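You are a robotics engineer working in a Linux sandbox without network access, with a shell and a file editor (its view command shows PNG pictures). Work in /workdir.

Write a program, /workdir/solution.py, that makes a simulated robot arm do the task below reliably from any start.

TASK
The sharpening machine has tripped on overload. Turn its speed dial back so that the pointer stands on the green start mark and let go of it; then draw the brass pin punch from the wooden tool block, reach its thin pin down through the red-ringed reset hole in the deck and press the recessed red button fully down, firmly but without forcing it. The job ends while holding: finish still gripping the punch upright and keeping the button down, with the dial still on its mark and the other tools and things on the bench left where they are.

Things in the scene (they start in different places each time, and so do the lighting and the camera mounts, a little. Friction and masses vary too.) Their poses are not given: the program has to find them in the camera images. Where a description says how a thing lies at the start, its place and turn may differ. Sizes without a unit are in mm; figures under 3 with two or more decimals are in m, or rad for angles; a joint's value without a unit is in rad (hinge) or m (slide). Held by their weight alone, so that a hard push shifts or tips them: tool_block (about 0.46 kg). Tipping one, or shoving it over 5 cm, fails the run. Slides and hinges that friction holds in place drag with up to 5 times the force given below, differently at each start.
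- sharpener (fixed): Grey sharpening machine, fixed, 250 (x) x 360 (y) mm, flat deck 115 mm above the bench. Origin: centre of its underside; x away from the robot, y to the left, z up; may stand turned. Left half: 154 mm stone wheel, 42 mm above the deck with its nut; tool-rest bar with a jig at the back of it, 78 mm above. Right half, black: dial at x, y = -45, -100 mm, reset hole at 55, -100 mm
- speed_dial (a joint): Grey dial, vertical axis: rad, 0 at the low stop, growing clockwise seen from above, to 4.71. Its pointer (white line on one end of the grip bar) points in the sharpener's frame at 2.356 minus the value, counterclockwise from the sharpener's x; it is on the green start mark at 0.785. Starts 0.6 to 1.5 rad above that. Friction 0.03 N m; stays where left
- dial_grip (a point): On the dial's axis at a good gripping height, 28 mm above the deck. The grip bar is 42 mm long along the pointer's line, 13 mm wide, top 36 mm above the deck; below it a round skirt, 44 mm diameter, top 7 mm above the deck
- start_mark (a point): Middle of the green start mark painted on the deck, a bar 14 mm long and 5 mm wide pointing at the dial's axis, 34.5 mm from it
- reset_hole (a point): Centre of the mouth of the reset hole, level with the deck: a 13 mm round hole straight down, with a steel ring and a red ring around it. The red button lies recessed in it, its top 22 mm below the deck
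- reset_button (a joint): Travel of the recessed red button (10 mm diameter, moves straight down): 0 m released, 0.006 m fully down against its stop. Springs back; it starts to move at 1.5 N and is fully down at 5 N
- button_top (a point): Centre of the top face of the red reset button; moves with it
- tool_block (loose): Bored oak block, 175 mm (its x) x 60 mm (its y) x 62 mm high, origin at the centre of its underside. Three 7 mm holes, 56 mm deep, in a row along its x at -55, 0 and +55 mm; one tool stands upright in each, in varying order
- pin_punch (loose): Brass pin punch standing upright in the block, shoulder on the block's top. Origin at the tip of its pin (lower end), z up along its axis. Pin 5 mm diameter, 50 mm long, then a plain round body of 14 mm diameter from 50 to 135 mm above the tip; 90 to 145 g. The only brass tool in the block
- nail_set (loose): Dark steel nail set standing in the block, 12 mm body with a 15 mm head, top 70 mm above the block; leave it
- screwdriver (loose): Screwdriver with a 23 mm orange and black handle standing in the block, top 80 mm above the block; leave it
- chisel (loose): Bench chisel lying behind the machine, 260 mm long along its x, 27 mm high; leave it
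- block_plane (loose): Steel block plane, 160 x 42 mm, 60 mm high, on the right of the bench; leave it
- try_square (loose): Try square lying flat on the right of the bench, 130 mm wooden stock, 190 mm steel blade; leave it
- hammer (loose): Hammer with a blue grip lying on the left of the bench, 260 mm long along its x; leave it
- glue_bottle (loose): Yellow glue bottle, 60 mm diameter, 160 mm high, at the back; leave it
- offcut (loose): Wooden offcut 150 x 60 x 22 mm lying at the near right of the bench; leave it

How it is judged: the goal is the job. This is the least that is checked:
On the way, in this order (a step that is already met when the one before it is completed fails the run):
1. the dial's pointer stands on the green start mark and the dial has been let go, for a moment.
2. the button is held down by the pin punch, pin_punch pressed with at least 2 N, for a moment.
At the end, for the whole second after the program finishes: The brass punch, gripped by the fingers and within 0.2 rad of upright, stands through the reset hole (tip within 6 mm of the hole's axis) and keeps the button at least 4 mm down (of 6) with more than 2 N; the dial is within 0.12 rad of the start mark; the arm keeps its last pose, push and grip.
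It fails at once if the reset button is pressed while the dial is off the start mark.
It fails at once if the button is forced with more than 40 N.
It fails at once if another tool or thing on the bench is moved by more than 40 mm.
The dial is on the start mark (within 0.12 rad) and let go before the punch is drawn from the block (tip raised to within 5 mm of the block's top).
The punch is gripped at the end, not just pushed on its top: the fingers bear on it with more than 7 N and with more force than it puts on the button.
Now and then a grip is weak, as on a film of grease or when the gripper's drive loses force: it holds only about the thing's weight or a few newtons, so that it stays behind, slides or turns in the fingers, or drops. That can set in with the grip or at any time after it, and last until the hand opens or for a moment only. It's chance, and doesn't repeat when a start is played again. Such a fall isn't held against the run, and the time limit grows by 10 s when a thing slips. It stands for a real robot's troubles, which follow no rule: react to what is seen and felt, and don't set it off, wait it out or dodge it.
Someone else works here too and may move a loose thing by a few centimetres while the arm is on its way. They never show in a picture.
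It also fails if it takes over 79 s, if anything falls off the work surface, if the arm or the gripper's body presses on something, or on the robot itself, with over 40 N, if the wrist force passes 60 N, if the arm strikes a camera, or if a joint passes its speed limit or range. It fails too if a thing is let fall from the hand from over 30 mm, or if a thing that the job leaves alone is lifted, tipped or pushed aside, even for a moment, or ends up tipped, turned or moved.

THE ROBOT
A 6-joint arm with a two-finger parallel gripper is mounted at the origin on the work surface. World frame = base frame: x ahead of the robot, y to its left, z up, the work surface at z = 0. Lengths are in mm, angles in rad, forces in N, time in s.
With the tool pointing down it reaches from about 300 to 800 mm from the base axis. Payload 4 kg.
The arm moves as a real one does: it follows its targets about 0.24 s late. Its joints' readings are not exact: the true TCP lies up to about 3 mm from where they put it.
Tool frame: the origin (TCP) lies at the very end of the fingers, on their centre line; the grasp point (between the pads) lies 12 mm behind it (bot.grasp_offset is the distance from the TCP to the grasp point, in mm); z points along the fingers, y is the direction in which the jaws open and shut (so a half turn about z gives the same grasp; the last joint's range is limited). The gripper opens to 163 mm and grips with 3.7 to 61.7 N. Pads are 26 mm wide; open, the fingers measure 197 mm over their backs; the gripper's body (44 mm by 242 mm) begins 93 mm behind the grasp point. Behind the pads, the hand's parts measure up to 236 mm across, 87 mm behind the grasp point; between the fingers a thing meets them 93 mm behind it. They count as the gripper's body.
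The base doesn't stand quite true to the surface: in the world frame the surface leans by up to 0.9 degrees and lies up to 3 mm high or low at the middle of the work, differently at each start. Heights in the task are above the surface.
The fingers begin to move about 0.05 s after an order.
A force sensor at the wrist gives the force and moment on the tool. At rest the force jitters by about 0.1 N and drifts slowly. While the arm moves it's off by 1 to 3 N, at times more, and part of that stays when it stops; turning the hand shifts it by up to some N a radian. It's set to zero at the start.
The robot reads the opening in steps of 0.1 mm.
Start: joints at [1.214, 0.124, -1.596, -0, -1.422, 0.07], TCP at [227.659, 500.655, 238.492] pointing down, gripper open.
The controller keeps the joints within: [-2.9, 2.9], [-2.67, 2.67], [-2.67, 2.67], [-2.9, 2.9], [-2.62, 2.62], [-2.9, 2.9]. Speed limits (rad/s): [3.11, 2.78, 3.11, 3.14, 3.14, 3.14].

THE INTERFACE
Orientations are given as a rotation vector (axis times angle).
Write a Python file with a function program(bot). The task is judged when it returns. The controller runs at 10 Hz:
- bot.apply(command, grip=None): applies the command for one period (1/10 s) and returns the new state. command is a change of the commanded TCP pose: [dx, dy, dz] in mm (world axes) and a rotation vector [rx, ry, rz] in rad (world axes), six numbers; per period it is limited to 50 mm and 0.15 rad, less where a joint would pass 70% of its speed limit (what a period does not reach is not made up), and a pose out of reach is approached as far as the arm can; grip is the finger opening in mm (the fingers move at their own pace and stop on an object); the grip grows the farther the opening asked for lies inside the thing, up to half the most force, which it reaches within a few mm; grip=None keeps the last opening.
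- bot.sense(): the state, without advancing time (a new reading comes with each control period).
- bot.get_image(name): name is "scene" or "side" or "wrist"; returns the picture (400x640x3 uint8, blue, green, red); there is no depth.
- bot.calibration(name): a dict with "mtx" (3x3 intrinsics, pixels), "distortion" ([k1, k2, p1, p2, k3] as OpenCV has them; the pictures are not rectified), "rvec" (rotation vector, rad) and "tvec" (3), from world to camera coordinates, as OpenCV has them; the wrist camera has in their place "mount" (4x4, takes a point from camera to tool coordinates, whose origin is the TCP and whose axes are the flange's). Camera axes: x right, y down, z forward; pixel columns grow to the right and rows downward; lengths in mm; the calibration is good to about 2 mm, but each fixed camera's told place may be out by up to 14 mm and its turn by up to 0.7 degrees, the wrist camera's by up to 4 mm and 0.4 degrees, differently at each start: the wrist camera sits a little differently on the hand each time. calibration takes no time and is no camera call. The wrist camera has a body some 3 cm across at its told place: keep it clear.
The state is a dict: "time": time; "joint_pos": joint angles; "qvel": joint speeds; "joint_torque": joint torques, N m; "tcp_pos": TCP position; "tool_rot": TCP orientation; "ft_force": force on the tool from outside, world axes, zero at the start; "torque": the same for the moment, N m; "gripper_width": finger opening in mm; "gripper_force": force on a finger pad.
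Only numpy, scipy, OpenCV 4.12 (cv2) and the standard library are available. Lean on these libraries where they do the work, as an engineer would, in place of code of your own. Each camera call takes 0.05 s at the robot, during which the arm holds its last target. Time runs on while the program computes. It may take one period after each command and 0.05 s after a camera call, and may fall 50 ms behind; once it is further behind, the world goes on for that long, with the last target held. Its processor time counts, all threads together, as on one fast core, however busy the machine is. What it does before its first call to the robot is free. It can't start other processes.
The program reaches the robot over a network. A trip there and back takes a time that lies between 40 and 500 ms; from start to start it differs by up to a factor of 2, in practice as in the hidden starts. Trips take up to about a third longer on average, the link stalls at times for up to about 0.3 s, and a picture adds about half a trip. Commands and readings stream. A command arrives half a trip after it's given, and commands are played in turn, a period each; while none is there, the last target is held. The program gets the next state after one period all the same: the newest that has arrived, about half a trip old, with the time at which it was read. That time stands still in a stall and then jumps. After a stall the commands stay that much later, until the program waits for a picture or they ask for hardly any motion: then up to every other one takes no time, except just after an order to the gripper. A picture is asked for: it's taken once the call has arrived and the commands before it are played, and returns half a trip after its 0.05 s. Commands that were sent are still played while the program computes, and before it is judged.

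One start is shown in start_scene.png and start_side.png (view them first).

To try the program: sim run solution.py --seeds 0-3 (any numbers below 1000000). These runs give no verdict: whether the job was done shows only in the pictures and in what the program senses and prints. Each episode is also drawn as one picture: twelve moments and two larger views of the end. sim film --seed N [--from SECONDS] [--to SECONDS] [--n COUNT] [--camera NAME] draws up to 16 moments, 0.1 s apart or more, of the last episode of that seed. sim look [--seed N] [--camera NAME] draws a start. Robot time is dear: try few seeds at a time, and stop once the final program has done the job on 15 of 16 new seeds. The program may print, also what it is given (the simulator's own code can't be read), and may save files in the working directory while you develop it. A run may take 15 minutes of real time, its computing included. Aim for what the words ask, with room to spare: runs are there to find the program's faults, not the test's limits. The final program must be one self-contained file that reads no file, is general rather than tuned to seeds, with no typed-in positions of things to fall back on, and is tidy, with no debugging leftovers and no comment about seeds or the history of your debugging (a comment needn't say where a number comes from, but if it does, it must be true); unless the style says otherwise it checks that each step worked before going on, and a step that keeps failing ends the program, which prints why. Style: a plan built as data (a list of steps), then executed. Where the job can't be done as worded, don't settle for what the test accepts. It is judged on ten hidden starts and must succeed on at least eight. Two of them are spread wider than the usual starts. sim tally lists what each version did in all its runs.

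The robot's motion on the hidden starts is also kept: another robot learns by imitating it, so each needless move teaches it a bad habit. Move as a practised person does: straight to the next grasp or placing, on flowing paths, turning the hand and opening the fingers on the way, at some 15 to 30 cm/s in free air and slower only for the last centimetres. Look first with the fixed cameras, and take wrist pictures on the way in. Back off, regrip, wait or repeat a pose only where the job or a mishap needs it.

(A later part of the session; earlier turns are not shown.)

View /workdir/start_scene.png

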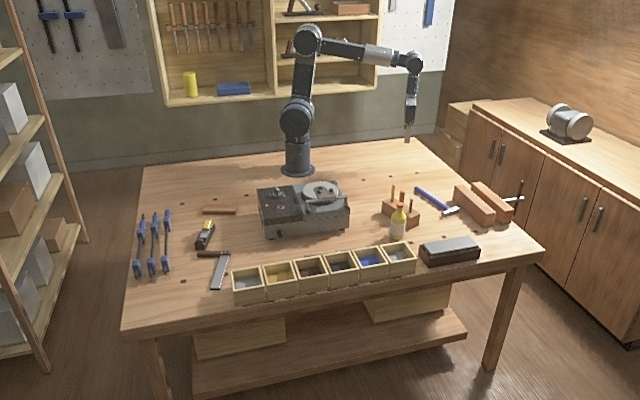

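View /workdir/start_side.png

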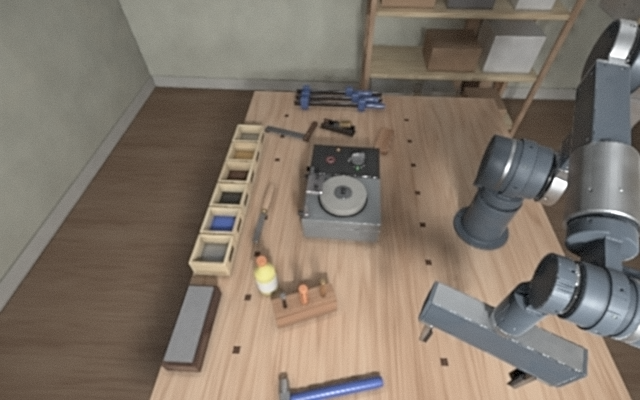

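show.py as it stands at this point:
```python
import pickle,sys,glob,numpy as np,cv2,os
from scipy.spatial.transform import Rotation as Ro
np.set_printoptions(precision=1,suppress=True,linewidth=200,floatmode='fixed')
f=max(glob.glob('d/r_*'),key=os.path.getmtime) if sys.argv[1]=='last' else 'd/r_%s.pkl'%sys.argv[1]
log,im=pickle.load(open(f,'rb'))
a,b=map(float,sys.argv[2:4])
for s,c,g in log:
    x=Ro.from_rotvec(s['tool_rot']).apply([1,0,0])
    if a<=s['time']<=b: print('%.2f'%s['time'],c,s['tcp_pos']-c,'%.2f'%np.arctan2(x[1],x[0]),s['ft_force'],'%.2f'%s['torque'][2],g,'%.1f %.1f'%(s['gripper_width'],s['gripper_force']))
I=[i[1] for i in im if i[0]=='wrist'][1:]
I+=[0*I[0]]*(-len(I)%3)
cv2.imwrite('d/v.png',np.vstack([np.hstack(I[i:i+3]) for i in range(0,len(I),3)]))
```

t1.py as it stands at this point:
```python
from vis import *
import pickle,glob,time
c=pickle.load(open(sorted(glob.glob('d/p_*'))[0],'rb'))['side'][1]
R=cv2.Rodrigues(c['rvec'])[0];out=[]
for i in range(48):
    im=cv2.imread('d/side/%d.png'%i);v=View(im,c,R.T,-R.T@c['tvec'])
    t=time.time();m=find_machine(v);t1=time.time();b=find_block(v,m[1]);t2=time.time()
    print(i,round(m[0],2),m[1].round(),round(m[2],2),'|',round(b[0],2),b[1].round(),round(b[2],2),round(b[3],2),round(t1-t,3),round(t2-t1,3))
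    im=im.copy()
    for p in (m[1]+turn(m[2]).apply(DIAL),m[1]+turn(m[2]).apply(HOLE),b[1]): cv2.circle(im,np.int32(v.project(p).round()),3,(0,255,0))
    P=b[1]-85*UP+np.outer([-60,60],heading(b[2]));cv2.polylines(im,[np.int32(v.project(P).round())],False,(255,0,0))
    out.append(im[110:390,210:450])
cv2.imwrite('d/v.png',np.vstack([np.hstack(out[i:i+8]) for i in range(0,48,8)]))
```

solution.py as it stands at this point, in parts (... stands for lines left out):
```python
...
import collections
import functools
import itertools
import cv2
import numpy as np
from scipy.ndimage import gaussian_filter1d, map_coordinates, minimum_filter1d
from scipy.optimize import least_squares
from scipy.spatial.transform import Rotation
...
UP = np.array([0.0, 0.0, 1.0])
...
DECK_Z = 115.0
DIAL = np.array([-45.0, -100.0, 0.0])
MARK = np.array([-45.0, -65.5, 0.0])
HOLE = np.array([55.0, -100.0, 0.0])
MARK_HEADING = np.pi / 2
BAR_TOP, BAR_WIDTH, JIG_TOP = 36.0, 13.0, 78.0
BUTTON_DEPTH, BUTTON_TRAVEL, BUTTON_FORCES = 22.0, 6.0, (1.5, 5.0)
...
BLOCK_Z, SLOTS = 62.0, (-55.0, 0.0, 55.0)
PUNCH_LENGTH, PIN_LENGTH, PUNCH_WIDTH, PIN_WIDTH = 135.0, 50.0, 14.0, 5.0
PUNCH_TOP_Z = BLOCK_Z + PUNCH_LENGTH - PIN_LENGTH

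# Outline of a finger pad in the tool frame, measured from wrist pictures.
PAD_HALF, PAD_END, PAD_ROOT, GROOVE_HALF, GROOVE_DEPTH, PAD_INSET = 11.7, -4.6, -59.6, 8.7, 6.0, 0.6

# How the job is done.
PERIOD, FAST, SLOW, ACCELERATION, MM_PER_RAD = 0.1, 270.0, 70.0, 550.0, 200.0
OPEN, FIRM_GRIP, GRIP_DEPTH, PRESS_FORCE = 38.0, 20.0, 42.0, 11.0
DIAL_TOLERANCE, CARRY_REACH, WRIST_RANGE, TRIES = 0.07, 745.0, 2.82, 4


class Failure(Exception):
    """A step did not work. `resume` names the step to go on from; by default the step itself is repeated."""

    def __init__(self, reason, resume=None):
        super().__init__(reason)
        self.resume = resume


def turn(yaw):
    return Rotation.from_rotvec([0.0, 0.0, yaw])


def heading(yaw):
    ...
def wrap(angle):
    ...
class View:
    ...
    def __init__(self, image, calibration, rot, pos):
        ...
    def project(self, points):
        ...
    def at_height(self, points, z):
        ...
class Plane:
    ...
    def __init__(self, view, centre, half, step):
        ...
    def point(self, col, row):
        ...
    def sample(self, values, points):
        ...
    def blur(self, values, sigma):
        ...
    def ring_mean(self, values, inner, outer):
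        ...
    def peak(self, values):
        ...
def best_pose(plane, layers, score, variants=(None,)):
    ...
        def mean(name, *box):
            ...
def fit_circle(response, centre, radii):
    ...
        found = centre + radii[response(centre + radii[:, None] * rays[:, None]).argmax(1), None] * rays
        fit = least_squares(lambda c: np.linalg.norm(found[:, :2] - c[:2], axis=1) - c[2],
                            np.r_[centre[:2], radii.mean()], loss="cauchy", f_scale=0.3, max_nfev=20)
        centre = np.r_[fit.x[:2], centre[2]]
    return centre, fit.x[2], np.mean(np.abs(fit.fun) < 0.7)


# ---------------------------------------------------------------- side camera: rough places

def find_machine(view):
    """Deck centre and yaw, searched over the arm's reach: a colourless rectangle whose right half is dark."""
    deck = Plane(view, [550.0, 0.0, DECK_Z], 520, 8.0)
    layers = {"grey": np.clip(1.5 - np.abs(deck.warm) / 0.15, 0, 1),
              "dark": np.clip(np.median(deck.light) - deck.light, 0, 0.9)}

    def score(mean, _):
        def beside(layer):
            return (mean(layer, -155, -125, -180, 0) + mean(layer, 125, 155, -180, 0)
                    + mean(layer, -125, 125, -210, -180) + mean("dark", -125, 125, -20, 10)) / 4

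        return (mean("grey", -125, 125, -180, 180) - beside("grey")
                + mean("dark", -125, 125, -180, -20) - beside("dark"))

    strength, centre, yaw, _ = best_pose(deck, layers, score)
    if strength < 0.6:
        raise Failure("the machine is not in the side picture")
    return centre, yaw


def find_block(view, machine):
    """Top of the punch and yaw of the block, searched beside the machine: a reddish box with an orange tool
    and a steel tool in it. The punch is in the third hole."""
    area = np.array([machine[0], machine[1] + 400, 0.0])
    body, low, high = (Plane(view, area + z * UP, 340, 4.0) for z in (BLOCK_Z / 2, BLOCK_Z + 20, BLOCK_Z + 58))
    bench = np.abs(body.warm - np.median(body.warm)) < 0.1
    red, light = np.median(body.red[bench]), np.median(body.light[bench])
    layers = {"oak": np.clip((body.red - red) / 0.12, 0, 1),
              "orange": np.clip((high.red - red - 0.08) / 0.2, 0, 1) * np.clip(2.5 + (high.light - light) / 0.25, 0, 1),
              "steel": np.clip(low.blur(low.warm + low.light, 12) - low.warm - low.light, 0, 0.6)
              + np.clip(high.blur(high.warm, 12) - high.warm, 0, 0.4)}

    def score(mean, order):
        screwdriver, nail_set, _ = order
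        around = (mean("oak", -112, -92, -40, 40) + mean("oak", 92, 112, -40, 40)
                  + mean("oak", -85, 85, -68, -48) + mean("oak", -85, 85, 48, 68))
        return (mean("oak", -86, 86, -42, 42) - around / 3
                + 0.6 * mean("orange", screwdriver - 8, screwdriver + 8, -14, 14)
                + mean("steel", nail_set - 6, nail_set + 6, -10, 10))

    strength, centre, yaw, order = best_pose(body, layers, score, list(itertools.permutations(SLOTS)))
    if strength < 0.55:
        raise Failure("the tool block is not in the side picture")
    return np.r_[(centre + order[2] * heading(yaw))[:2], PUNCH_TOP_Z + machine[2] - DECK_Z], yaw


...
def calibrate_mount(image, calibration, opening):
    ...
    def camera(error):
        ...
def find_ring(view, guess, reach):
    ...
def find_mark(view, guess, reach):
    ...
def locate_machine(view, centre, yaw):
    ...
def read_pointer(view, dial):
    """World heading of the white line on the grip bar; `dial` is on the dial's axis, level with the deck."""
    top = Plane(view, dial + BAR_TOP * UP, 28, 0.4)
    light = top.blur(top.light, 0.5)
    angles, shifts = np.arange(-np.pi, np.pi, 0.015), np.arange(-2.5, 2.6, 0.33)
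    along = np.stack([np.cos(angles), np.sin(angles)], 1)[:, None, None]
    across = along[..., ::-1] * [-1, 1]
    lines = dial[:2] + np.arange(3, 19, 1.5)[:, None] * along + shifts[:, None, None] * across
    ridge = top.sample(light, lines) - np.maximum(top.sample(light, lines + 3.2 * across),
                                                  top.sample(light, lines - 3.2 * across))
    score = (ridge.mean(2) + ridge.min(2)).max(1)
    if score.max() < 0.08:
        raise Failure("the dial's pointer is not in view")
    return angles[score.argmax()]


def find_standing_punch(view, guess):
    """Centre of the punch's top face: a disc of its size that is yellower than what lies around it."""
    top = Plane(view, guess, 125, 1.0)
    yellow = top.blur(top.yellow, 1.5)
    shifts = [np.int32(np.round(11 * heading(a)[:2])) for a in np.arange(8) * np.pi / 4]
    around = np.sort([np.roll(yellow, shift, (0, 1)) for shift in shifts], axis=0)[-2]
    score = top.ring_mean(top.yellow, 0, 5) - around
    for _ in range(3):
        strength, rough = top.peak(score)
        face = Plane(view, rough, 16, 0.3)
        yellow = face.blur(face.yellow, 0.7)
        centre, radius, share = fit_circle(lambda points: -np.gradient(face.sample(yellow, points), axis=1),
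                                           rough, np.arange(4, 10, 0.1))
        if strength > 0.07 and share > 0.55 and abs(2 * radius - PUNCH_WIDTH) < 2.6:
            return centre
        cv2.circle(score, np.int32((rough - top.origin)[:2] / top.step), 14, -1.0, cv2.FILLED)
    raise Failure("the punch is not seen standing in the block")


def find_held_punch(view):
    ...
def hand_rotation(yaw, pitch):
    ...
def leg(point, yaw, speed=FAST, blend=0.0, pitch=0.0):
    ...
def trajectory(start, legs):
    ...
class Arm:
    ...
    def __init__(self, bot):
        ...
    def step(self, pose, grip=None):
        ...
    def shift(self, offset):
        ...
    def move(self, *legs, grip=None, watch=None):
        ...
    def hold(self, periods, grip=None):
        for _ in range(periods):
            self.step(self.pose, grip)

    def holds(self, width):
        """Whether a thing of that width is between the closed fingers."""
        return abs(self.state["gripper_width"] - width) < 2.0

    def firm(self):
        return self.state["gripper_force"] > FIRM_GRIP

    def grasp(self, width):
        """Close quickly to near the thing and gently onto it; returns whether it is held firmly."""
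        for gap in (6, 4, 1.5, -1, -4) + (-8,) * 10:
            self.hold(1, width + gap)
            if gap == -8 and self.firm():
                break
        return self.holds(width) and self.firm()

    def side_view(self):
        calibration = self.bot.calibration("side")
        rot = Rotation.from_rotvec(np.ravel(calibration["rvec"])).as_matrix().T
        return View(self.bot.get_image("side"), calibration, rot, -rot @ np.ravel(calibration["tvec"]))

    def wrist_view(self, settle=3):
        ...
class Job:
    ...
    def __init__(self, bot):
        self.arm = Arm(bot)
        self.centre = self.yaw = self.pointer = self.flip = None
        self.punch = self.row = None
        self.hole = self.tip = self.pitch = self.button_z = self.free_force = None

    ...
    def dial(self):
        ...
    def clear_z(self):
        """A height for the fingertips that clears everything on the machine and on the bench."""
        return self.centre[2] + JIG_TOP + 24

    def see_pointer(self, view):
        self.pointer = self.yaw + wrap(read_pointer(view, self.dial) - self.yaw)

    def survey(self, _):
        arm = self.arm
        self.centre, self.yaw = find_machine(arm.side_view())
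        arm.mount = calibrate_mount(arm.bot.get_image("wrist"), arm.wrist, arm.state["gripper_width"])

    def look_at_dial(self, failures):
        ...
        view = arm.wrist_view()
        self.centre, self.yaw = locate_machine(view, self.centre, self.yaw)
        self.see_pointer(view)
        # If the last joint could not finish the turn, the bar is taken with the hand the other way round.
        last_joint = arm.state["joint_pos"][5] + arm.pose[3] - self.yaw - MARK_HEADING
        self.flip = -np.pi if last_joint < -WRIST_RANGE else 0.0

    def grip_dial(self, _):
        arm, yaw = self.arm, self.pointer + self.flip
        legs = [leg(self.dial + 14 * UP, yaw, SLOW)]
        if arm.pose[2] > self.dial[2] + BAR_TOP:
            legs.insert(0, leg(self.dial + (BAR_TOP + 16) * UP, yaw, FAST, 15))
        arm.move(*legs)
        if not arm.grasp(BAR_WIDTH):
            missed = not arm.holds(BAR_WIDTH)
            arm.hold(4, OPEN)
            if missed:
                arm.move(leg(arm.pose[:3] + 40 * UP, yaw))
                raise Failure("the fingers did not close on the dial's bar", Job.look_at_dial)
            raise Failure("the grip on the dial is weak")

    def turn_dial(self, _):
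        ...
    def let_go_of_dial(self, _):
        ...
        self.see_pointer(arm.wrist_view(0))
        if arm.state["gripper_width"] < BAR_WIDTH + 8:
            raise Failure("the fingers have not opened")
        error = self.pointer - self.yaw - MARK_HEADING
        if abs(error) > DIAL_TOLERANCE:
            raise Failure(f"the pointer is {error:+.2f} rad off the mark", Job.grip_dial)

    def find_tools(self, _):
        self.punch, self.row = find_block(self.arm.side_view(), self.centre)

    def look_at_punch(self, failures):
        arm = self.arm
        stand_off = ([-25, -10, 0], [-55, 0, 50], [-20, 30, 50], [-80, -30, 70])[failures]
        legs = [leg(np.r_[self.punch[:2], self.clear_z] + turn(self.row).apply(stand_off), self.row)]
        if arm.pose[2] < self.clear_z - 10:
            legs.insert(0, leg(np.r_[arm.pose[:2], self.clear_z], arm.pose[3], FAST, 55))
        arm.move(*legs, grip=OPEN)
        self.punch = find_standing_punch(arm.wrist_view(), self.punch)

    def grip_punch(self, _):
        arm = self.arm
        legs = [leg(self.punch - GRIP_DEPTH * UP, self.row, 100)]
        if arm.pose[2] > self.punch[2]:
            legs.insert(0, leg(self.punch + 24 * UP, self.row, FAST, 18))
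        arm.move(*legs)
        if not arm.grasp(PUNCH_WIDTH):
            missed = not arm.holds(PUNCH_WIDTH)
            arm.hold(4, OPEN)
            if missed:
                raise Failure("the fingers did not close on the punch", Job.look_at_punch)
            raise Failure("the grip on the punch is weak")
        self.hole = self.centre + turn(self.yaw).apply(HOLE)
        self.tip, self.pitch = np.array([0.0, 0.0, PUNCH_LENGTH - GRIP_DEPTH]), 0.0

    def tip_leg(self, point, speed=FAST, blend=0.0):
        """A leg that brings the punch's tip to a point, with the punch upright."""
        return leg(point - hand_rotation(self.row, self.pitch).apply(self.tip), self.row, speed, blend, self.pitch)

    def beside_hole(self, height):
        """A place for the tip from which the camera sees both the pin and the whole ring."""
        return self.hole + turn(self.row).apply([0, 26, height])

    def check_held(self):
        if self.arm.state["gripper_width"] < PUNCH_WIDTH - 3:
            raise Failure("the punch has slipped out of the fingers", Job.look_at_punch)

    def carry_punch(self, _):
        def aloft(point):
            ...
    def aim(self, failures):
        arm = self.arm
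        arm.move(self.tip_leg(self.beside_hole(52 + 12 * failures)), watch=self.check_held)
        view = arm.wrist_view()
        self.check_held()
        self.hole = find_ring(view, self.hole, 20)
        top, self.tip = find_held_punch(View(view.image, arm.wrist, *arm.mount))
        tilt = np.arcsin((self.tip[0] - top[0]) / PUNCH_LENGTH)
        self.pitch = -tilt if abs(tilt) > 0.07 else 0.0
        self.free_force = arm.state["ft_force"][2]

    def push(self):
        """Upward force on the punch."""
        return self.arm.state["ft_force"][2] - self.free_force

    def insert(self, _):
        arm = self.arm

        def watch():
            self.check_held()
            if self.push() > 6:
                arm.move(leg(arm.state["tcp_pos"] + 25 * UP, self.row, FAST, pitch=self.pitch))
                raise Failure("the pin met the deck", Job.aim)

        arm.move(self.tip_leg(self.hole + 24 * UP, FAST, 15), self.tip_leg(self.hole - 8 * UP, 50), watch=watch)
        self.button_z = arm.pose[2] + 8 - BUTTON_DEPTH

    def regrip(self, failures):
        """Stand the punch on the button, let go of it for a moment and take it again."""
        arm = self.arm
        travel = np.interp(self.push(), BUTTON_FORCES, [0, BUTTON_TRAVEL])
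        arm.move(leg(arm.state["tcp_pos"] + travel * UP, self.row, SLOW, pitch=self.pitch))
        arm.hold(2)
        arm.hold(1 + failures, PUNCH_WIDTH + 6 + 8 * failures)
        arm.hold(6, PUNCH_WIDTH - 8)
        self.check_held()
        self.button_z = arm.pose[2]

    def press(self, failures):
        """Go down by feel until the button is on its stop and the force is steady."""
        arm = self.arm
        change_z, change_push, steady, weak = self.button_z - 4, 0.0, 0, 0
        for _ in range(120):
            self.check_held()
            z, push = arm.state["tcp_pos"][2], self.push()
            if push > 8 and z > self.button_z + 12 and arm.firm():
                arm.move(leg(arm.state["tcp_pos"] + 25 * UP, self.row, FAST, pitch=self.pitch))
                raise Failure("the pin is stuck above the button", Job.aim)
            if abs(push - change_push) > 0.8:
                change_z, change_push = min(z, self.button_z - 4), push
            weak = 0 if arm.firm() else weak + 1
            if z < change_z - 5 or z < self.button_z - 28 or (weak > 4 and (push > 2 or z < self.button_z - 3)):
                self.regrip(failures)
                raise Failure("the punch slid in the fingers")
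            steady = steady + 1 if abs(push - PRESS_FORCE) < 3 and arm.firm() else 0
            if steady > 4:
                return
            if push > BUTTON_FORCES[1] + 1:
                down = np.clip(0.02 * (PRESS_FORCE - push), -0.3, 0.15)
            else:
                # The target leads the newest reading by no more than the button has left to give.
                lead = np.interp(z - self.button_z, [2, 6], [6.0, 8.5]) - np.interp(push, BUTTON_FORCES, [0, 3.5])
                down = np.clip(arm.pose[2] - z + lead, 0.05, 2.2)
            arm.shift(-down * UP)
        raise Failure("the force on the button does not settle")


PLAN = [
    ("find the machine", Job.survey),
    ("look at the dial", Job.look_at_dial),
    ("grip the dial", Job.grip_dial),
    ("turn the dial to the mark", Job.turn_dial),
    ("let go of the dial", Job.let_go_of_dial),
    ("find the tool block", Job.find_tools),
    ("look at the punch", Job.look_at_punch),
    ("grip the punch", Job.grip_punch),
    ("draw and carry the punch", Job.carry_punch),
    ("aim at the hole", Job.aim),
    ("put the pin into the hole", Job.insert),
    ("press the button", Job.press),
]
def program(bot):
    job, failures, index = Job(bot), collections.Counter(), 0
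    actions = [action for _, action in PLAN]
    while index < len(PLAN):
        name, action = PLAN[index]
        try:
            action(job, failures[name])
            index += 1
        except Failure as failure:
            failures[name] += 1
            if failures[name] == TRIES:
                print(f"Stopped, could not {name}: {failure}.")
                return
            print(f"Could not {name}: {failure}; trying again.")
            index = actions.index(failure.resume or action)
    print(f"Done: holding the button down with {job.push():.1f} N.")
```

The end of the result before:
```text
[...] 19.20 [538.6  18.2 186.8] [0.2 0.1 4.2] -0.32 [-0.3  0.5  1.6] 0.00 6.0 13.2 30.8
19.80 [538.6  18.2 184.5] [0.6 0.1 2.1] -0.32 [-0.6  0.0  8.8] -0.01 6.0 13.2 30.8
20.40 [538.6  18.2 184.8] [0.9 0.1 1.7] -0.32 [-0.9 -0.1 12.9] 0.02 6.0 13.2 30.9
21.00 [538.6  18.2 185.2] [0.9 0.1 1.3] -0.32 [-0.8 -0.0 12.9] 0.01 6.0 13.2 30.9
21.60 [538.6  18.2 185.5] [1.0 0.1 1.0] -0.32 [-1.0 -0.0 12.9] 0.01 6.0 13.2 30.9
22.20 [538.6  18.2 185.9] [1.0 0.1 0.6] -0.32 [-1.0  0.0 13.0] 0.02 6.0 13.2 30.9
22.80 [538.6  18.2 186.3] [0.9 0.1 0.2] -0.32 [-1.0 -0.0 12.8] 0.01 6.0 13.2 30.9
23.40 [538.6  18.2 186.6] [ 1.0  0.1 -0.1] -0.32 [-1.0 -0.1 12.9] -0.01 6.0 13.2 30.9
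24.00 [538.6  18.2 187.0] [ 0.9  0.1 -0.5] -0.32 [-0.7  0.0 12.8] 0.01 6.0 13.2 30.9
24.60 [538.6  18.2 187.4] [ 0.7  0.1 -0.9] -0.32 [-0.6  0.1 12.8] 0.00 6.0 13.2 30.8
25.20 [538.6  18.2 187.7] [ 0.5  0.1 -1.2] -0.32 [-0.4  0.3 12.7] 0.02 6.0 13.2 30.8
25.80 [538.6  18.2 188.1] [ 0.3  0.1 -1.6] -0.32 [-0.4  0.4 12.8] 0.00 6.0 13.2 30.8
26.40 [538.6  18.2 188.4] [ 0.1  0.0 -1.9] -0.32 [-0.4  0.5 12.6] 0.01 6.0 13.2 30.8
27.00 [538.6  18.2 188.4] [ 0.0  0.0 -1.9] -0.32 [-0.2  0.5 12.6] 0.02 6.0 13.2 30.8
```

```bash
cd /workdir; python3 show.py 225638389 13 18.6 | cut -c1-8,60- | awk 'NR%2==0'; cat > t4.py <<'E'
from solution import *
import pickle,glob,sys
out=[]
for f in sorted(glob.glob('d/r_*'))[-int(sys.argv[1]):]:
    log,im=pickle.load(open(f,'rb'));W=[i for i in im if i[0]=='wrist'];c=W[0][3]
    R,T=calibrate_mount(W[0][1],c,163.3)
    def V(w):
        Rt=Rotation.from_rotvec(w[2]['tool_rot']).as_matrix();return View(w[1],c,Rt@R,w[2]['tcp_pos']+Rt@T)
    s=im[0];Rs=Rotation.from_rotvec(s[3]['rvec']).as_matrix().T
    m,y=find_machine(View(s[1],s[3],Rs,-Rs@s[3]['tvec']));m,y=locate_machine(V(W[1]),m,y)
    m2,y2=locate_machine(V(W[2]),m,y);d=m2+turn(y2).apply(DIAL)
    x=Rotation.from_rotvec(W[2][2]['tool_rot']).apply([1,0,0])
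    tq=np.median([l[0]['torque'][2] for l in log if l[2]==5][4:-3])
    print(f,'yaw2-yaw %.3f'%(y2-y),(d-m-turn(y).apply(DIAL)).round(2),'hand %.3f'%(np.arctan2(x[1],x[0])-y2-np.pi/2),'ptr %.3f'%(read_pointer(V(W[2]),d)-y2-np.pi/2),'tq %.2f'%tq)
    P=Plane(V(W[2]),d+36*UP,32,.15);I=P.image;n=P.size
    I=cv2.warpAffine(I,cv2.getRotationMatrix2D((n/2,n/2),np.degrees(y2),1),(n,n));cv2.line(I,(n//2,0),(n//2,n),(0,0,255));out.append(I)
cv2.imwrite('d/v.png',np.vstack([np.hstack(out[i:i+4]) for i in range(0,len(out),4)]))
E
python3 t4.py 8
```

View /workdir/d/v.png

```text
13.14 [4  0.2] -0.01 38.0 38.1 0.0
13.33 [51 0.3] -0.01 38.0 38.1 0.0
13.54 [52 0.9] -0.03 38.0 38.1 0.0
13.73 [5 -0.0] -0.01 38.0 38.1 0.0
13.94 [5 -0.2] -0.00 38.0 38.1 0.0
14.14 [5  0.4] -0.03 38.0 38.1 0.0
14.33 [5 -0.2] -0.03 20.0 38.1 0.0
14.54 [5.1] -0.03 15.5 23.8 0.0
14.74 [5.0] -0.01 10.0 15.2 0.0
14.94 [5.4] -0.02 6.0 13.2 30.9
15.13 [51 2.3] 0.00 6.0 13.4 26.7
15.33 [51.7 -2.4] -0.04 6.0 13.4 26.7
15.54 [50.6 -1.6] -0.01 6.0 13.4 26.7
15.74 [50.5 -2.0] -0.03 6.0 13.4 26.7
15.94 [50.0 -1.8] -0.03 6.0 13.4 26.7
16.14 [50.3 -2.2] -0.01 6.0 13.4 26.7
16.34 [50.7 -1.2] -0.02 6.0 13.4 26.7
16.53 [51.1 -1.0] -0.02 6.0 13.4 26.7
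16.73 [5 -1.8] -0.02 6.0 13.4 26.7
16.93 [50.9 -0.8] -0.04 6.0 13.4 26.7
17.13 [50.8 -1.5] -0.02 6.0 13.4 26.7
17.34 [50.5 -1.7] -0.02 6.0 13.4 26.7
17.53 [51.5 -0.2] -0.02 6.0 13.4 26.7
17.74 [51.0 -0.7] -0.03 6.0 13.4 26.7
17.93 [50.2 -1.7] -0.02 6.0 13.4 26.7
18.14 [54 0.7] -0.02 6.0 13.4 26.7
18.32 [ 0.6 -1.7] -0.02 6.0 13.4 26.7
18.53 [ 0.2 -0.9] -0.02 6.0 13.4 26.7
d/r_225590164.pkl yaw2-yaw 0.006 [ 0.6   0.1  -0.57] hand -0.004 ptr -0.019 tq -0.11
d/r_225590242.pkl yaw2-yaw 0.001 [0.96 0.99 0.77] hand -0.002 ptr -0.029 tq -0.13
d/r_225590631.pkl yaw2-yaw 0.005 [0.37 0.58 0.02] hand -0.007 ptr -0.047 tq -0.15
d/r_225593276.pkl yaw2-yaw 0.001 [0.18 0.41 0.36] hand -0.001 ptr -0.037 tq -0.16
d/r_225625559.pkl yaw2-yaw 0.003 [-0.62  2.2  -0.76] hand 0.000 ptr 0.001 tq -0.07
d/r_225625698.pkl yaw2-yaw 0.005 [ 0.36 -0.02 -1.09] hand -0.003 ptr 0.017 tq -0.14
d/r_225627267.pkl yaw2-yaw 0.004 [ 0.33  0.29 -0.42] hand -0.003 ptr -0.026 tq -0.15
d/r_225638389.pkl yaw2-yaw 0.002 [0.04 1.53 1.34] hand -0.001 ptr -0.012 tq -0.13
```

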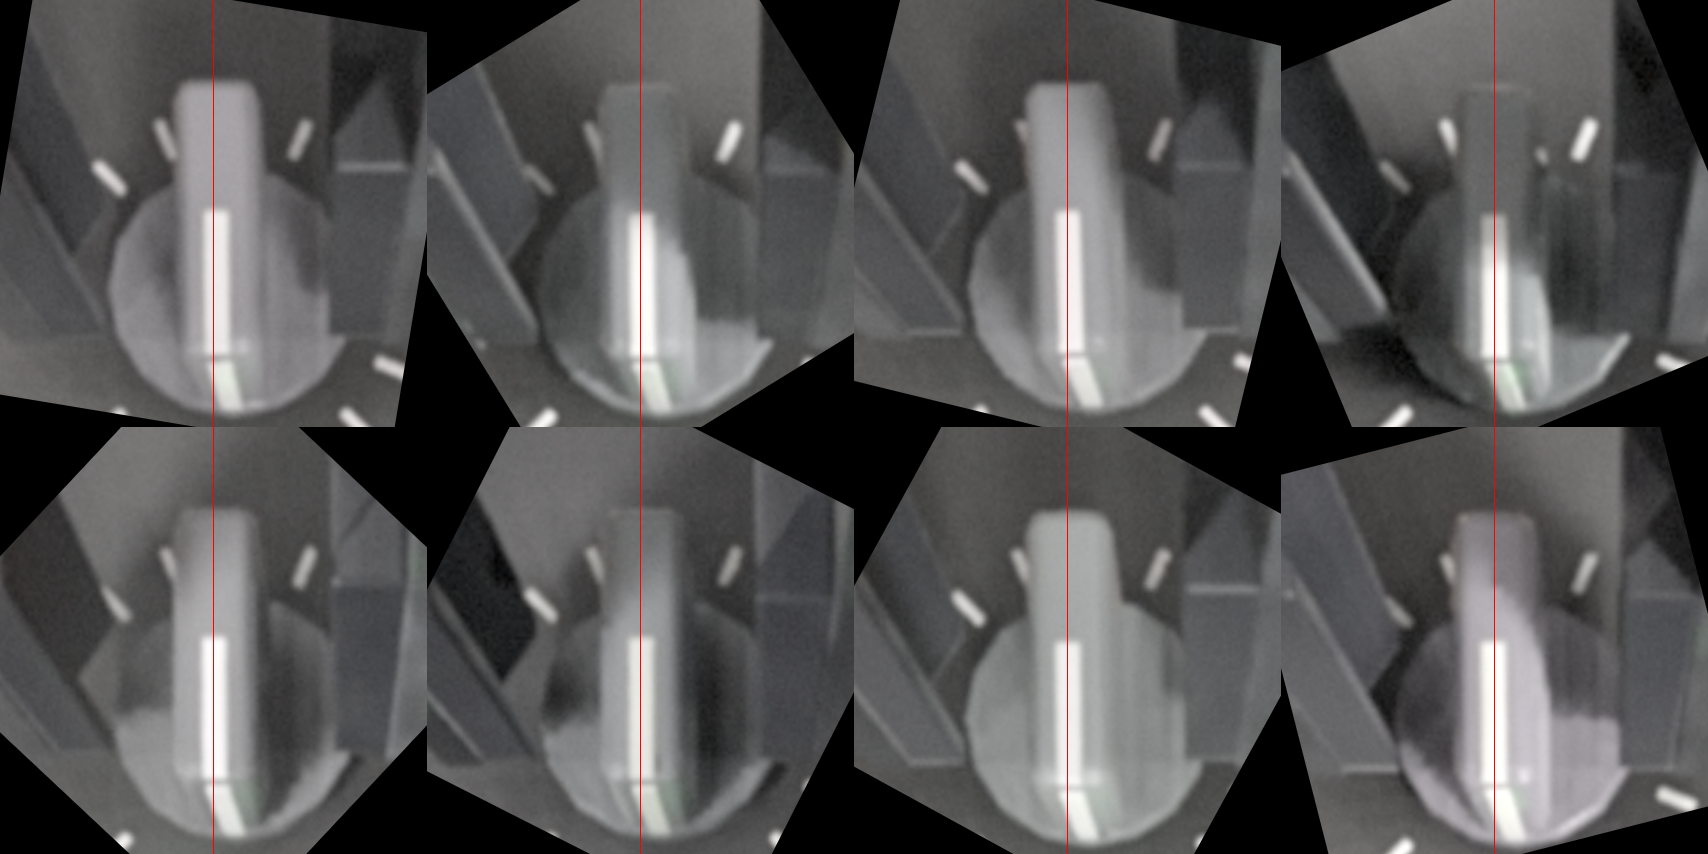

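```bash
cd /workdir; python3 - <<'E'
s=open('solution.py').read()
a=s.index("    lines = dial[:2] + np.arange(3, 19");b=s.index("    if score.max() < 0.08:\n        raise Failure(\"the dial's pointer")
s=s[:a]+'''    lines = dial[:2] + np.arange(2, 19, 2.0)[:, None] * along + shifts[:, None, None] * across
    left, right = (top.sample(light, lines + 1.2 * side * across) - top.sample(light, lines + 2.6 * side * across)
                   for side in (1, -1))
    score = np.sqrt(np.clip(left, 0, None) * np.clip(right, 0, None)).mean(2).max(1)
'''+s[b:].replace("score.max() < 0.08:","score.max() < 0.04:",1)
s=s.replace("np.arange(-np.pi, np.pi, 0.015), np.arange(-2.5, 2.6, 0.33)","np.arange(-np.pi, np.pi, 0.015), np.arange(-2.5, 2.6, 0.25)")
open('solution.py','w').write(s)
E
cat > t5.py <<'E'
import re,sys,time
src=open('solution.py').read().replace("    return angles[score.argmax()]","    print('[%.2f %.2f]'%(score.max(),score[abs(wrap(angles-angles[score.argmax()]))>.5].max()),end=' ');return angles[score.argmax()]").replace("        if strength > 0.07 and","        print('(%.2f %.2f %.1f)'%(strength,share,radius),end=' ')\n        if strength > 0.07 and")
exec(src)
import pickle,glob,sys
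for f in sorted(glob.glob('d/r_*'))[-int(sys.argv[1]):]:
    log,im=pickle.load(open(f,'rb'));W=[i for i in im if i[0]=='wrist'];c=W[0][3];S=[i for i in im if i[0]=='side']
    R,T=calibrate_mount(W[0][1],c,163.3)
    def V(w):
        Rt=Rotation.from_rotvec(w[2]['tool_rot']).as_matrix();return View(w[1],c,Rt@R,w[2]['tcp_pos']+Rt@T)
    def SV(s):
        Rs=Rotation.from_rotvec(s[3]['rvec']).as_matrix().T;return View(s[1],s[3],Rs,-Rs@s[3]['tvec'])
    m0,y=find_machine(SV(S[0]));m,y=locate_machine(V(W[1]),m0,y);d=m+turn(y).apply(DIAL)
    print(f[4:13],end=' ');t=time.time();read_pointer(V(W[1]),d);t=time.time()-t;print('%.3f %.3f'%(t,read_pointer(V(W[2]),d)-y-np.pi/2),end=' ')
    b0,b1=find_block(SV(S[0]),m),find_block(SV(S[1]),m);p=find_standing_punch(V(W[3]),b1[0])
    print('moved',(b1[0]-b0[0])[:2].round(),'wrist-side',(p-b1[0])[:2].round(),'mach',(m-m0)[:2].round())
E
python3 t5.py 17
```

```text
224949160 [0.22 0.09] [0.24 0.10] 0.025 -0.029 (0.21 1.00 7.6) moved [0. 0.] wrist-side [5. 4.] mach [ -1. -11.]
225108534 [0.21 0.06] [0.28 0.12] 0.021 0.000 (0.15 0.90 7.2) moved [0. 0.] wrist-side [2. 1.] mach [-2. -6.]
225108690 [0.23 0.05] [0.26 0.12] 0.021 -0.022 (0.18 1.00 6.9) moved [0. 0.] wrist-side [ 1. -3.] mach [-2. -5.]
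225110780 [0.20 0.05] [0.24 0.13] 0.022 0.001 (0.17 0.96 7.3) moved [0. 0.] wrist-side [-5. -2.] mach [-9.  2.]
225111419 [0.21 0.05] [0.26 0.09] 0.021 -0.018 (0.16 0.75 7.1) moved [0. 0.] wrist-side [-18. -13.] mach [-18. -28.]
225134931 [0.22 0.05] [0.27 0.10] 0.021 -0.003 (0.19 1.00 7.2) moved [0. 0.] wrist-side [-2.  1.] mach [-4. -8.]
225135452 [0.22 0.09] [0.25 0.10] 0.020 -0.018 (0.18 1.00 6.8) moved [ 2. 19.] wrist-side [ -4. -21.] mach [ -6. -14.]
225138013 [0.25 0.10] [0.26 0.10] 0.021 -0.003 (0.21 0.94 7.5) moved [0. 0.] wrist-side [-2. -3.] mach [ -8. -10.]
225139093 [0.20 0.06] [0.20 0.09] 0.020 -0.003 (0.17 0.98 7.4) moved [0. 0.] wrist-side [ 3. 16.] mach [ 8. 11.]
225590164 [0.23 0.05] [0.25 0.11] 0.020 0.002 (0.18 1.00 7.3) moved [0. 0.] wrist-side [8. 1.] mach [6. 3.]
225590242 [0.20 0.06] [0.24 0.07] 0.020 0.002 (0.16 1.00 7.2) moved [0. 0.] wrist-side [-6. -1.] mach [-17.  -6.]
225590631 [0.23 0.05] [0.26 0.10] 0.020 -0.012 (0.17 1.00 7.4) moved [0. 0.] wrist-side [ 3. -9.] mach [  3. -18.]
225593276 [0.23 0.06] [0.33 0.10] 0.021 -0.007 (0.16 0.83 6.7) moved [0. 0.] wrist-side [ 1. -5.] mach [-10.  -2.]
225625559 [0.25 0.08] [0.26 0.07] 0.021 -0.011 (0.17 1.00 7.5) moved [0. 0.] wrist-side [-15.  -7.] mach [-19. -12.]
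225625698 [0.22 0.08] [0.25 0.12] 0.021 0.008 (0.16 0.96 7.8) moved [-2. -4.] wrist-side [4. 9.] mach [4. 4.]
225627267 [0.19 0.04] [0.24 0.09] 0.020 -0.021 (0.14 1.00 7.2) moved [0. 0.] wrist-side [-11.  16.] mach [-9. 10.]
225638389 [0.17 0.10] [0.22 0.09] 0.020 -0.010 (0.17 0.88 6.9) moved [0. 0.] wrist-side [ -2. -15.] mach [  0. -27.]
```

```bash
cd /workdir; python3 - <<'E'
s=open('solution.py').read()
def rep(a,b,n=1):
    global s
    assert s.count(a)>=1,a
    s=s.replace(a,b) if n==0 else s.replace(a,b,n)
rep("OPEN, FIRM_GRIP, GRIP_DEPTH, PRESS_FORCE = 38.0, 20.0, 42.0, 11.0\n",
"OPEN, GRIP_DEPTH = 38.0, 42.0\nFULL_GRIP, USABLE_GRIP = 28.5, 20.0\nPRESS_FORCES = (9.0, 20.0)\n")
rep('''        self.resume = resume

''','''        self.resume = resume


class Hopeless(Failure):
    """A failure that no step of the plan can put right."""

''')
rep("# ---------------------------------------------------------------- side camera: rough places","# ---------------------------------------------------------------- fixed cameras: rough places")
rep("the machine is not in the side picture","the machine is not in the picture")
rep("the tool block is not in the side picture","the tool block is not in the picture")
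rep("area = np.array([machine[0], machine[1] + 400, 0.0])","area = np.array([machine[0], machine[1] / 2 + 370, 0.0])")
rep("area + z * UP, 340, 4.0","area + z * UP, 380, 4.0")
rep('''    def firm(self):
        return self.state["gripper_force"] > FIRM_GRIP
''','''    def firm(self, failures=0):
        """Whether the grip has its full force. Once regripping has not brought that, a usable force will do."""
        return self.state["gripper_force"] > (FULL_GRIP if failures < 2 else USABLE_GRIP)
''')
rep('''onto it; returns whether it is held firmly."""''','''onto it."""''')
rep('''                break
        return self.holds(width) and self.firm()

    def side_view(self):
        calibration = self.bot.calibration("side")
''','''                return

    def fixed_view(self, failures):
        """A picture from the side camera, or on every second try from the more distant scene camera."""
        name = ("side", "scene")[failures % 2]
        calibration = self.bot.calibration(name)
''')
rep('get_image("side")','get_image(name)')
rep('''    def survey(self, _):''','''    def survey(self, failures):''')
rep("find_machine(arm.side_view())","find_machine(arm.fixed_view(failures))")
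rep('''    def find_tools(self, _):
        self.punch, self.row = find_block(self.arm.side_view(), self.centre)''','''    def find_tools(self, failures):
        self.punch, self.row = find_block(self.arm.fixed_view(failures), self.centre)''')
a=s.index("    def grip_dial");b=s.index("    def find_tools")
s=s[:a]+'''    def grip_dial(self, failures):
        arm, yaw = self.arm, self.pointer + self.flip
        legs = [leg(self.dial + 14 * UP, yaw, SLOW)]
        if arm.pose[2] > self.dial[2] + BAR_TOP:
            legs.insert(0, leg(self.dial + (BAR_TOP + 16) * UP, yaw, FAST, 15))
        self.free_force = arm.state["ft_force"]
        arm.move(*legs)
        arm.grasp(BAR_WIDTH)
        if not arm.holds(BAR_WIDTH):
            arm.hold(3, OPEN)
            arm.move(leg(arm.pose[:3] + 40 * UP, yaw))
            raise Failure("the fingers did not close on the dial's bar", Job.look_at_dial)
        if not arm.firm(failures):
            arm.hold(4, OPEN)
            raise Failure("the grip on the dial is weak")

    def turn_dial(self, _):
        """Turn about the hand's axis, giving way to the side loads that a small miscentring brings."""
        arm, give = self.arm, np.zeros(5)
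        poses = list(trajectory(arm.pose, [leg(arm.pose[:3], self.yaw + MARK_HEADING + self.flip, 220)]))
        for pose in poses + poses[-1:] * 2:
            give[:3] += np.clip(0.015 * (arm.state["ft_force"] - self.free_force), -0.25, 0.25)
            arm.step(pose + give)

    def let_go_of_dial(self, failures):
        arm = self.arm
        arm.hold(2, OPEN)
        if failures:
            arm.move(leg(arm.pose[:3] + 30 * UP, arm.pose[3]))
        self.see_pointer(arm.wrist_view(3 if failures else 0))
        if arm.state["gripper_width"] < BAR_WIDTH + 3:
            raise Failure("the fingers have not opened")
        error = self.pointer - self.yaw - MARK_HEADING
        if abs(error) > DIAL_TOLERANCE:
            raise Failure(f"the pointer is {error:+.2f} rad off the mark", Job.grip_dial)

'''+s[b:]
a=s.index("    def grip_punch");b=s.index("        self.hole = self.centre")
s=s[:a]+'''    def grip_punch(self, failures):
        arm = self.arm
        legs = [leg(self.punch - GRIP_DEPTH * UP, self.row, 100)]
        if arm.pose[2] > self.punch[2]:
            legs.insert(0, leg(self.punch + 24 * UP, self.row, FAST, 18))
        self.free_force = arm.state["ft_force"]
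        arm.move(*legs)
        arm.grasp(PUNCH_WIDTH)
        if not arm.holds(PUNCH_WIDTH):
            arm.hold(3, OPEN)
            raise Failure("the fingers did not close on the punch", Job.look_at_punch)
        if not arm.firm(failures):
            arm.hold(4, OPEN)
            raise Failure("the grip on the punch is weak")
'''+s[b:]
a=s.index("    def check_held");b=s.index("    def aim")
s=s[:a]+'''    def push(self):
        """Upward force on the hand, counted from when it was last free."""
        return self.arm.state["ft_force"][2] - self.free_force[2]

    def check_held(self):
        state = self.arm.state
        if state["gripper_width"] > PUNCH_WIDTH - 3:
            return
        if np.linalg.norm((state["tcp_pos"] - self.punch)[:2]) < 15:
            raise Failure("the punch has stayed behind", Job.look_at_punch)
        raise Hopeless("the punch has fallen from the fingers, and this program cannot stand it up again")

    def put_punch_back(self):
        """Lower the partly drawn punch until the block bears it, and let go."""
        arm, bottom = self.arm, self.punch[2] - GRIP_DEPTH
        arm.hold(4)
        for _ in range(40):
            self.check_held()
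            z = arm.state["tcp_pos"][2]
            if z < bottom + 4 or self.push() > 3:
                break
            arm.shift(-np.clip(arm.pose[2] - max(bottom, z - 6), 0, 3) * UP)
        arm.hold(4, OPEN)

    def carry_punch(self, failures):
        arm, pin_out, weak = self.arm, self.arm.pose[2] + PIN_LENGTH - 8, 0

        def watch():
            nonlocal weak
            self.check_held()
            weak = 0 if arm.firm() else weak + 1
            if weak > 1 and arm.pose[2] < pin_out and failures < 2:
                self.put_punch_back()
                raise Failure("the grip has gone weak", Job.grip_punch)

        def aloft(point):
            return np.r_[point[:2] * min(1.0, CARRY_REACH / np.hypot(*point[:2])), self.clear_z + 10]

        arm.move(self.tip_leg(self.punch + (PIN_LENGTH + 6 - PUNCH_LENGTH) * UP, 110),
                 self.tip_leg(self.punch - 10 * UP, FAST, 10),
                 self.tip_leg(aloft(self.punch), FAST, 75),
                 self.tip_leg(aloft(self.beside_hole(0)), FAST, 60),
                 self.tip_leg(self.beside_hole(52)), watch=watch)

'''+s[b:]
rep('''        arm.move(self.tip_leg(self.beside_hole(52 + 12 * failures)), watch=self.check_held)
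''','''        arm.move(self.tip_leg(self.beside_hole(52 + 12 * failures)), watch=self.check_held)
''')
rep('''        self.free_force = arm.state["ft_force"][2]

    def push(self):
        """Upward force on the punch."""
        return self.arm.state["ft_force"][2] - self.free_force
''','''        self.free_force = arm.state["ft_force"]

    def back_out(self, reason):
        self.arm.move(leg(self.arm.state["tcp_pos"] + 40 * UP, self.row, pitch=self.pitch))
        raise Failure(reason, Job.aim)
''')
rep('''                arm.move(leg(arm.state["tcp_pos"] + 25 * UP, self.row, FAST, pitch=self.pitch))
                raise Failure("the pin met the deck", Job.aim)''','''                self.back_out("the pin met something on its way in")''')
a=s.index("    def press");b=s.index("\n\nPLAN = [")
s=s[:a]+'''    def press(self, failures):
        """Go down by feel until the button is on its stop and the force has stayed firm for a moment."""
        arm = self.arm
        change_z, change_push, steady, weak = self.button_z - 4, 0.0, 0, 0
        for _ in range(100):
            self.check_held()
            z, push = arm.state["tcp_pos"][2], self.push()
            if push > 6 and z > self.button_z + 6:
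                self.back_out("the pin is stuck above the button")
            # The punch is sliding if the hand goes on down while the force stays the same.
            if abs(push - change_push) > 0.8:
                change_z, change_push = min(z, self.button_z - 4), push
            sliding = z < change_z - 5 or z < self.button_z - 28
            weak = 0 if arm.firm(failures) else weak + 1
            if sliding or (weak > 4 and (push > 2 or z < self.button_z - 4)):
                self.regrip(failures)
                raise Failure("the grip is too weak to press")
            steady = steady + 1 if PRESS_FORCES[0] < push < PRESS_FORCES[1] and not weak else 0
            if steady > 4:
                return
            if push > BUTTON_FORCES[1] + 1:
                down = 0.12 if push < PRESS_FORCES[0] + 1 else -0.4 if push > PRESS_FORCES[1] else 0.0
            else:
                # The target leads the newest reading by no more than the button has left to give.
                lead = np.interp(z - self.button_z, [2, 6], [6.0, 8.5]) - np.interp(push, BUTTON_FORCES, [0, 3.5])
                down = np.clip(arm.pose[2] - z + lead, 0.05, 2.2)
            arm.shift(-down * UP)
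        raise Failure("the force on the button does not settle")
'''+s[b:]
rep("if failures[name] == TRIES:","if failures[name] == TRIES or isinstance(failure, Hopeless):")
rep('''        self.centre = self.yaw = self.pointer = self.flip = None
        self.punch = self.row = None
        self.hole = self.tip = self.pitch = self.button_z = self.free_force = None
''','''        self.centre = self.yaw = self.hole = None  # the machine's deck
        self.pointer = self.flip = None            # the dial's heading, and the hand's relative to it
        self.punch = self.row = None               # the standing punch's top, and the block's heading
        self.tip = self.pitch = None               # the held punch's tip (tool frame), and the pitch that rights it
        self.button_z = None                       # the TCP's height when the tip touches the button
        self.free_force = None                     # the force reading before a contact
''')
open('solution.py','w').write(s)
E
cat > t6.py <<'E'
exec(open('solution.py').read().replace("    if strength < 0.55:","    print('%.2f'%strength,end=' ')\n    if 0:").replace("    if strength < 0.6:","    print('%.2f'%strength,end=' ')\n    if 0:"))
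import pickle,glob
def SV(im,c):
    Rs=Rotation.from_rotvec(c['rvec']).as_matrix().T;return View(im,c,Rs,-Rs@c['tvec'])
o=pickle.load(open(sorted(glob.glob('d/p_*'))[0],'rb'));c=o['side'][1]
m,y=find_machine(SV(*o['scene']));print(m.round(),y,find_block(SV(*o['scene']),m))
for f in sorted(glob.glob('d/r_*'))[-8:]:
    log,im=pickle.load(open(f,'rb'));m,y=find_machine(SV(im[0][1],im[0][3]));a=find_block(SV(im[0][1],im[0][3]),m);b=find_block(SV(im[-1][1],im[-1][3]),m);m2,y2=find_machine(SV(im[-1][1],im[-1][3]))
    print('scene-side',(b[0]-a[0]).round(),round(b[1]-a[1],2),(m2-m).round(),round(y2-y,2))
for i in range(48):
    v=SV(cv2.imread('d/side/%d.png'%i),c);m,y=find_machine(v);p,r=find_block(v,m);print(i,p[:2].round(),end='\n' if i%4==3 else ' | ')
E
python3 t6.py
```

```text
0.98 0.58 [ 420. -110.  115.] -0.07999999999999896 (array([536.14499394, 657.39100757, 147.        ]), np.float64(-0.15999999999999903))
1.36 1.19 0.80 1.04 scene-side [47. -8.  0.] 0.0 [25.  4.  0.] 0.0
1.27 1.35 0.71 0.87 scene-side [67. 18.  0.] 0.24 [-368.   52.    0.] -0.48
1.29 1.32 0.76 0.96 scene-side [20. 38.  0.] -0.64 [ 28. -15.   0.] -0.08
1.16 1.19 1.03 0.75 scene-side [109. -92.   0.] -0.8 [-277.  -77.    0.] 0.08
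1.25 1.35 0.78 1.08 scene-side [-80.   3.   0.] -0.16 [-43.  -9.   0.] 0.08
1.19 1.17 0.79 1.01 scene-side [449.  -5.   0.] 1.04 [ 21. -11.   0.] 0.0
1.17 1.60 0.85 1.00 scene-side [-57.  59.   0.] -1.36 [15. 28.  0.] 0.0
1.31 1.37 0.89 0.83 scene-side [108. -21.   0.] 0.08 [-323.  -27.    0.] -0.4
1.28 1.25 0 [567. 280.] | 1.41 1.33 1 [500. 355.] | 1.31 1.21 2 [559. 347.] | 1.30 1.20 3 [464. 344.]
1.29 1.11 4 [607. 274.] | 1.23 1.32 5 [631. 241.] | 1.41 1.17 6 [599. 264.] | 1.19 1.00 7 [460. 376.]
1.23 1.01 8 [533. 374.] | 1.29 1.00 9 [483. 308.] | 1.13 1.03 10 [474. 407.] | 1.17 1.12 11 [542. 351.]
1.18 1.17 12 [504. 393.] | 1.34 1.19 13 [370. 383.] | 1.28 1.33 14 [507. 387.] | 1.30 1.35 15 [507. 319.]
1.19 1.56 16 [528. 280.] | 1.22 1.16 17 [486. 389.] | 1.30 1.34 18 [499. 396.] | 1.27 1.35 19 [619. 340.]
1.38 1.18 20 [461. 196.] | 1.42 1.31 21 [468. 388.] | 1.14 1.07 22 [545. 420.] | 1.42 1.37 23 [384. 333.]
1.51 1.38 24 [466. 223.] | 1.25 0.92 25 [474. 373.] | 1.33 1.16 26 [519. 357.] | 1.31 1.22 27 [525. 237.]
1.34 1.44 28 [461. 415.] | 1.14 1.16 29 [453. 187.] | 1.21 1.48 30 [490. 345.] | 1.32 1.40 31 [556. 249.]
1.37 1.16 32 [470. 469.] | 1.23 1.10 33 [489. 203.] | 1.31 1.20 34 [570. 328.] | 1.23 1.46 35 [456. 284.]
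1.37 1.00 36 [517. 317.] | 1.29 1.23 37 [590. 410.] | 1.28 1.43 38 [432. 233.] | 1.33 1.20 39 [566. 314.]
1.38 1.46 40 [498. 334.] | 1.29 0.98 41 [522. 377.] | 1.30 1.27 42 [567. 366.] | 1.47 1.23 43 [505. 337.]
1.22 1.00 44 [592. 326.] | 1.39 1.40 45 [513. 313.] | 1.24 1.06 46 [538. 252.] | 1.37 1.46 47 [532. 427.]
```

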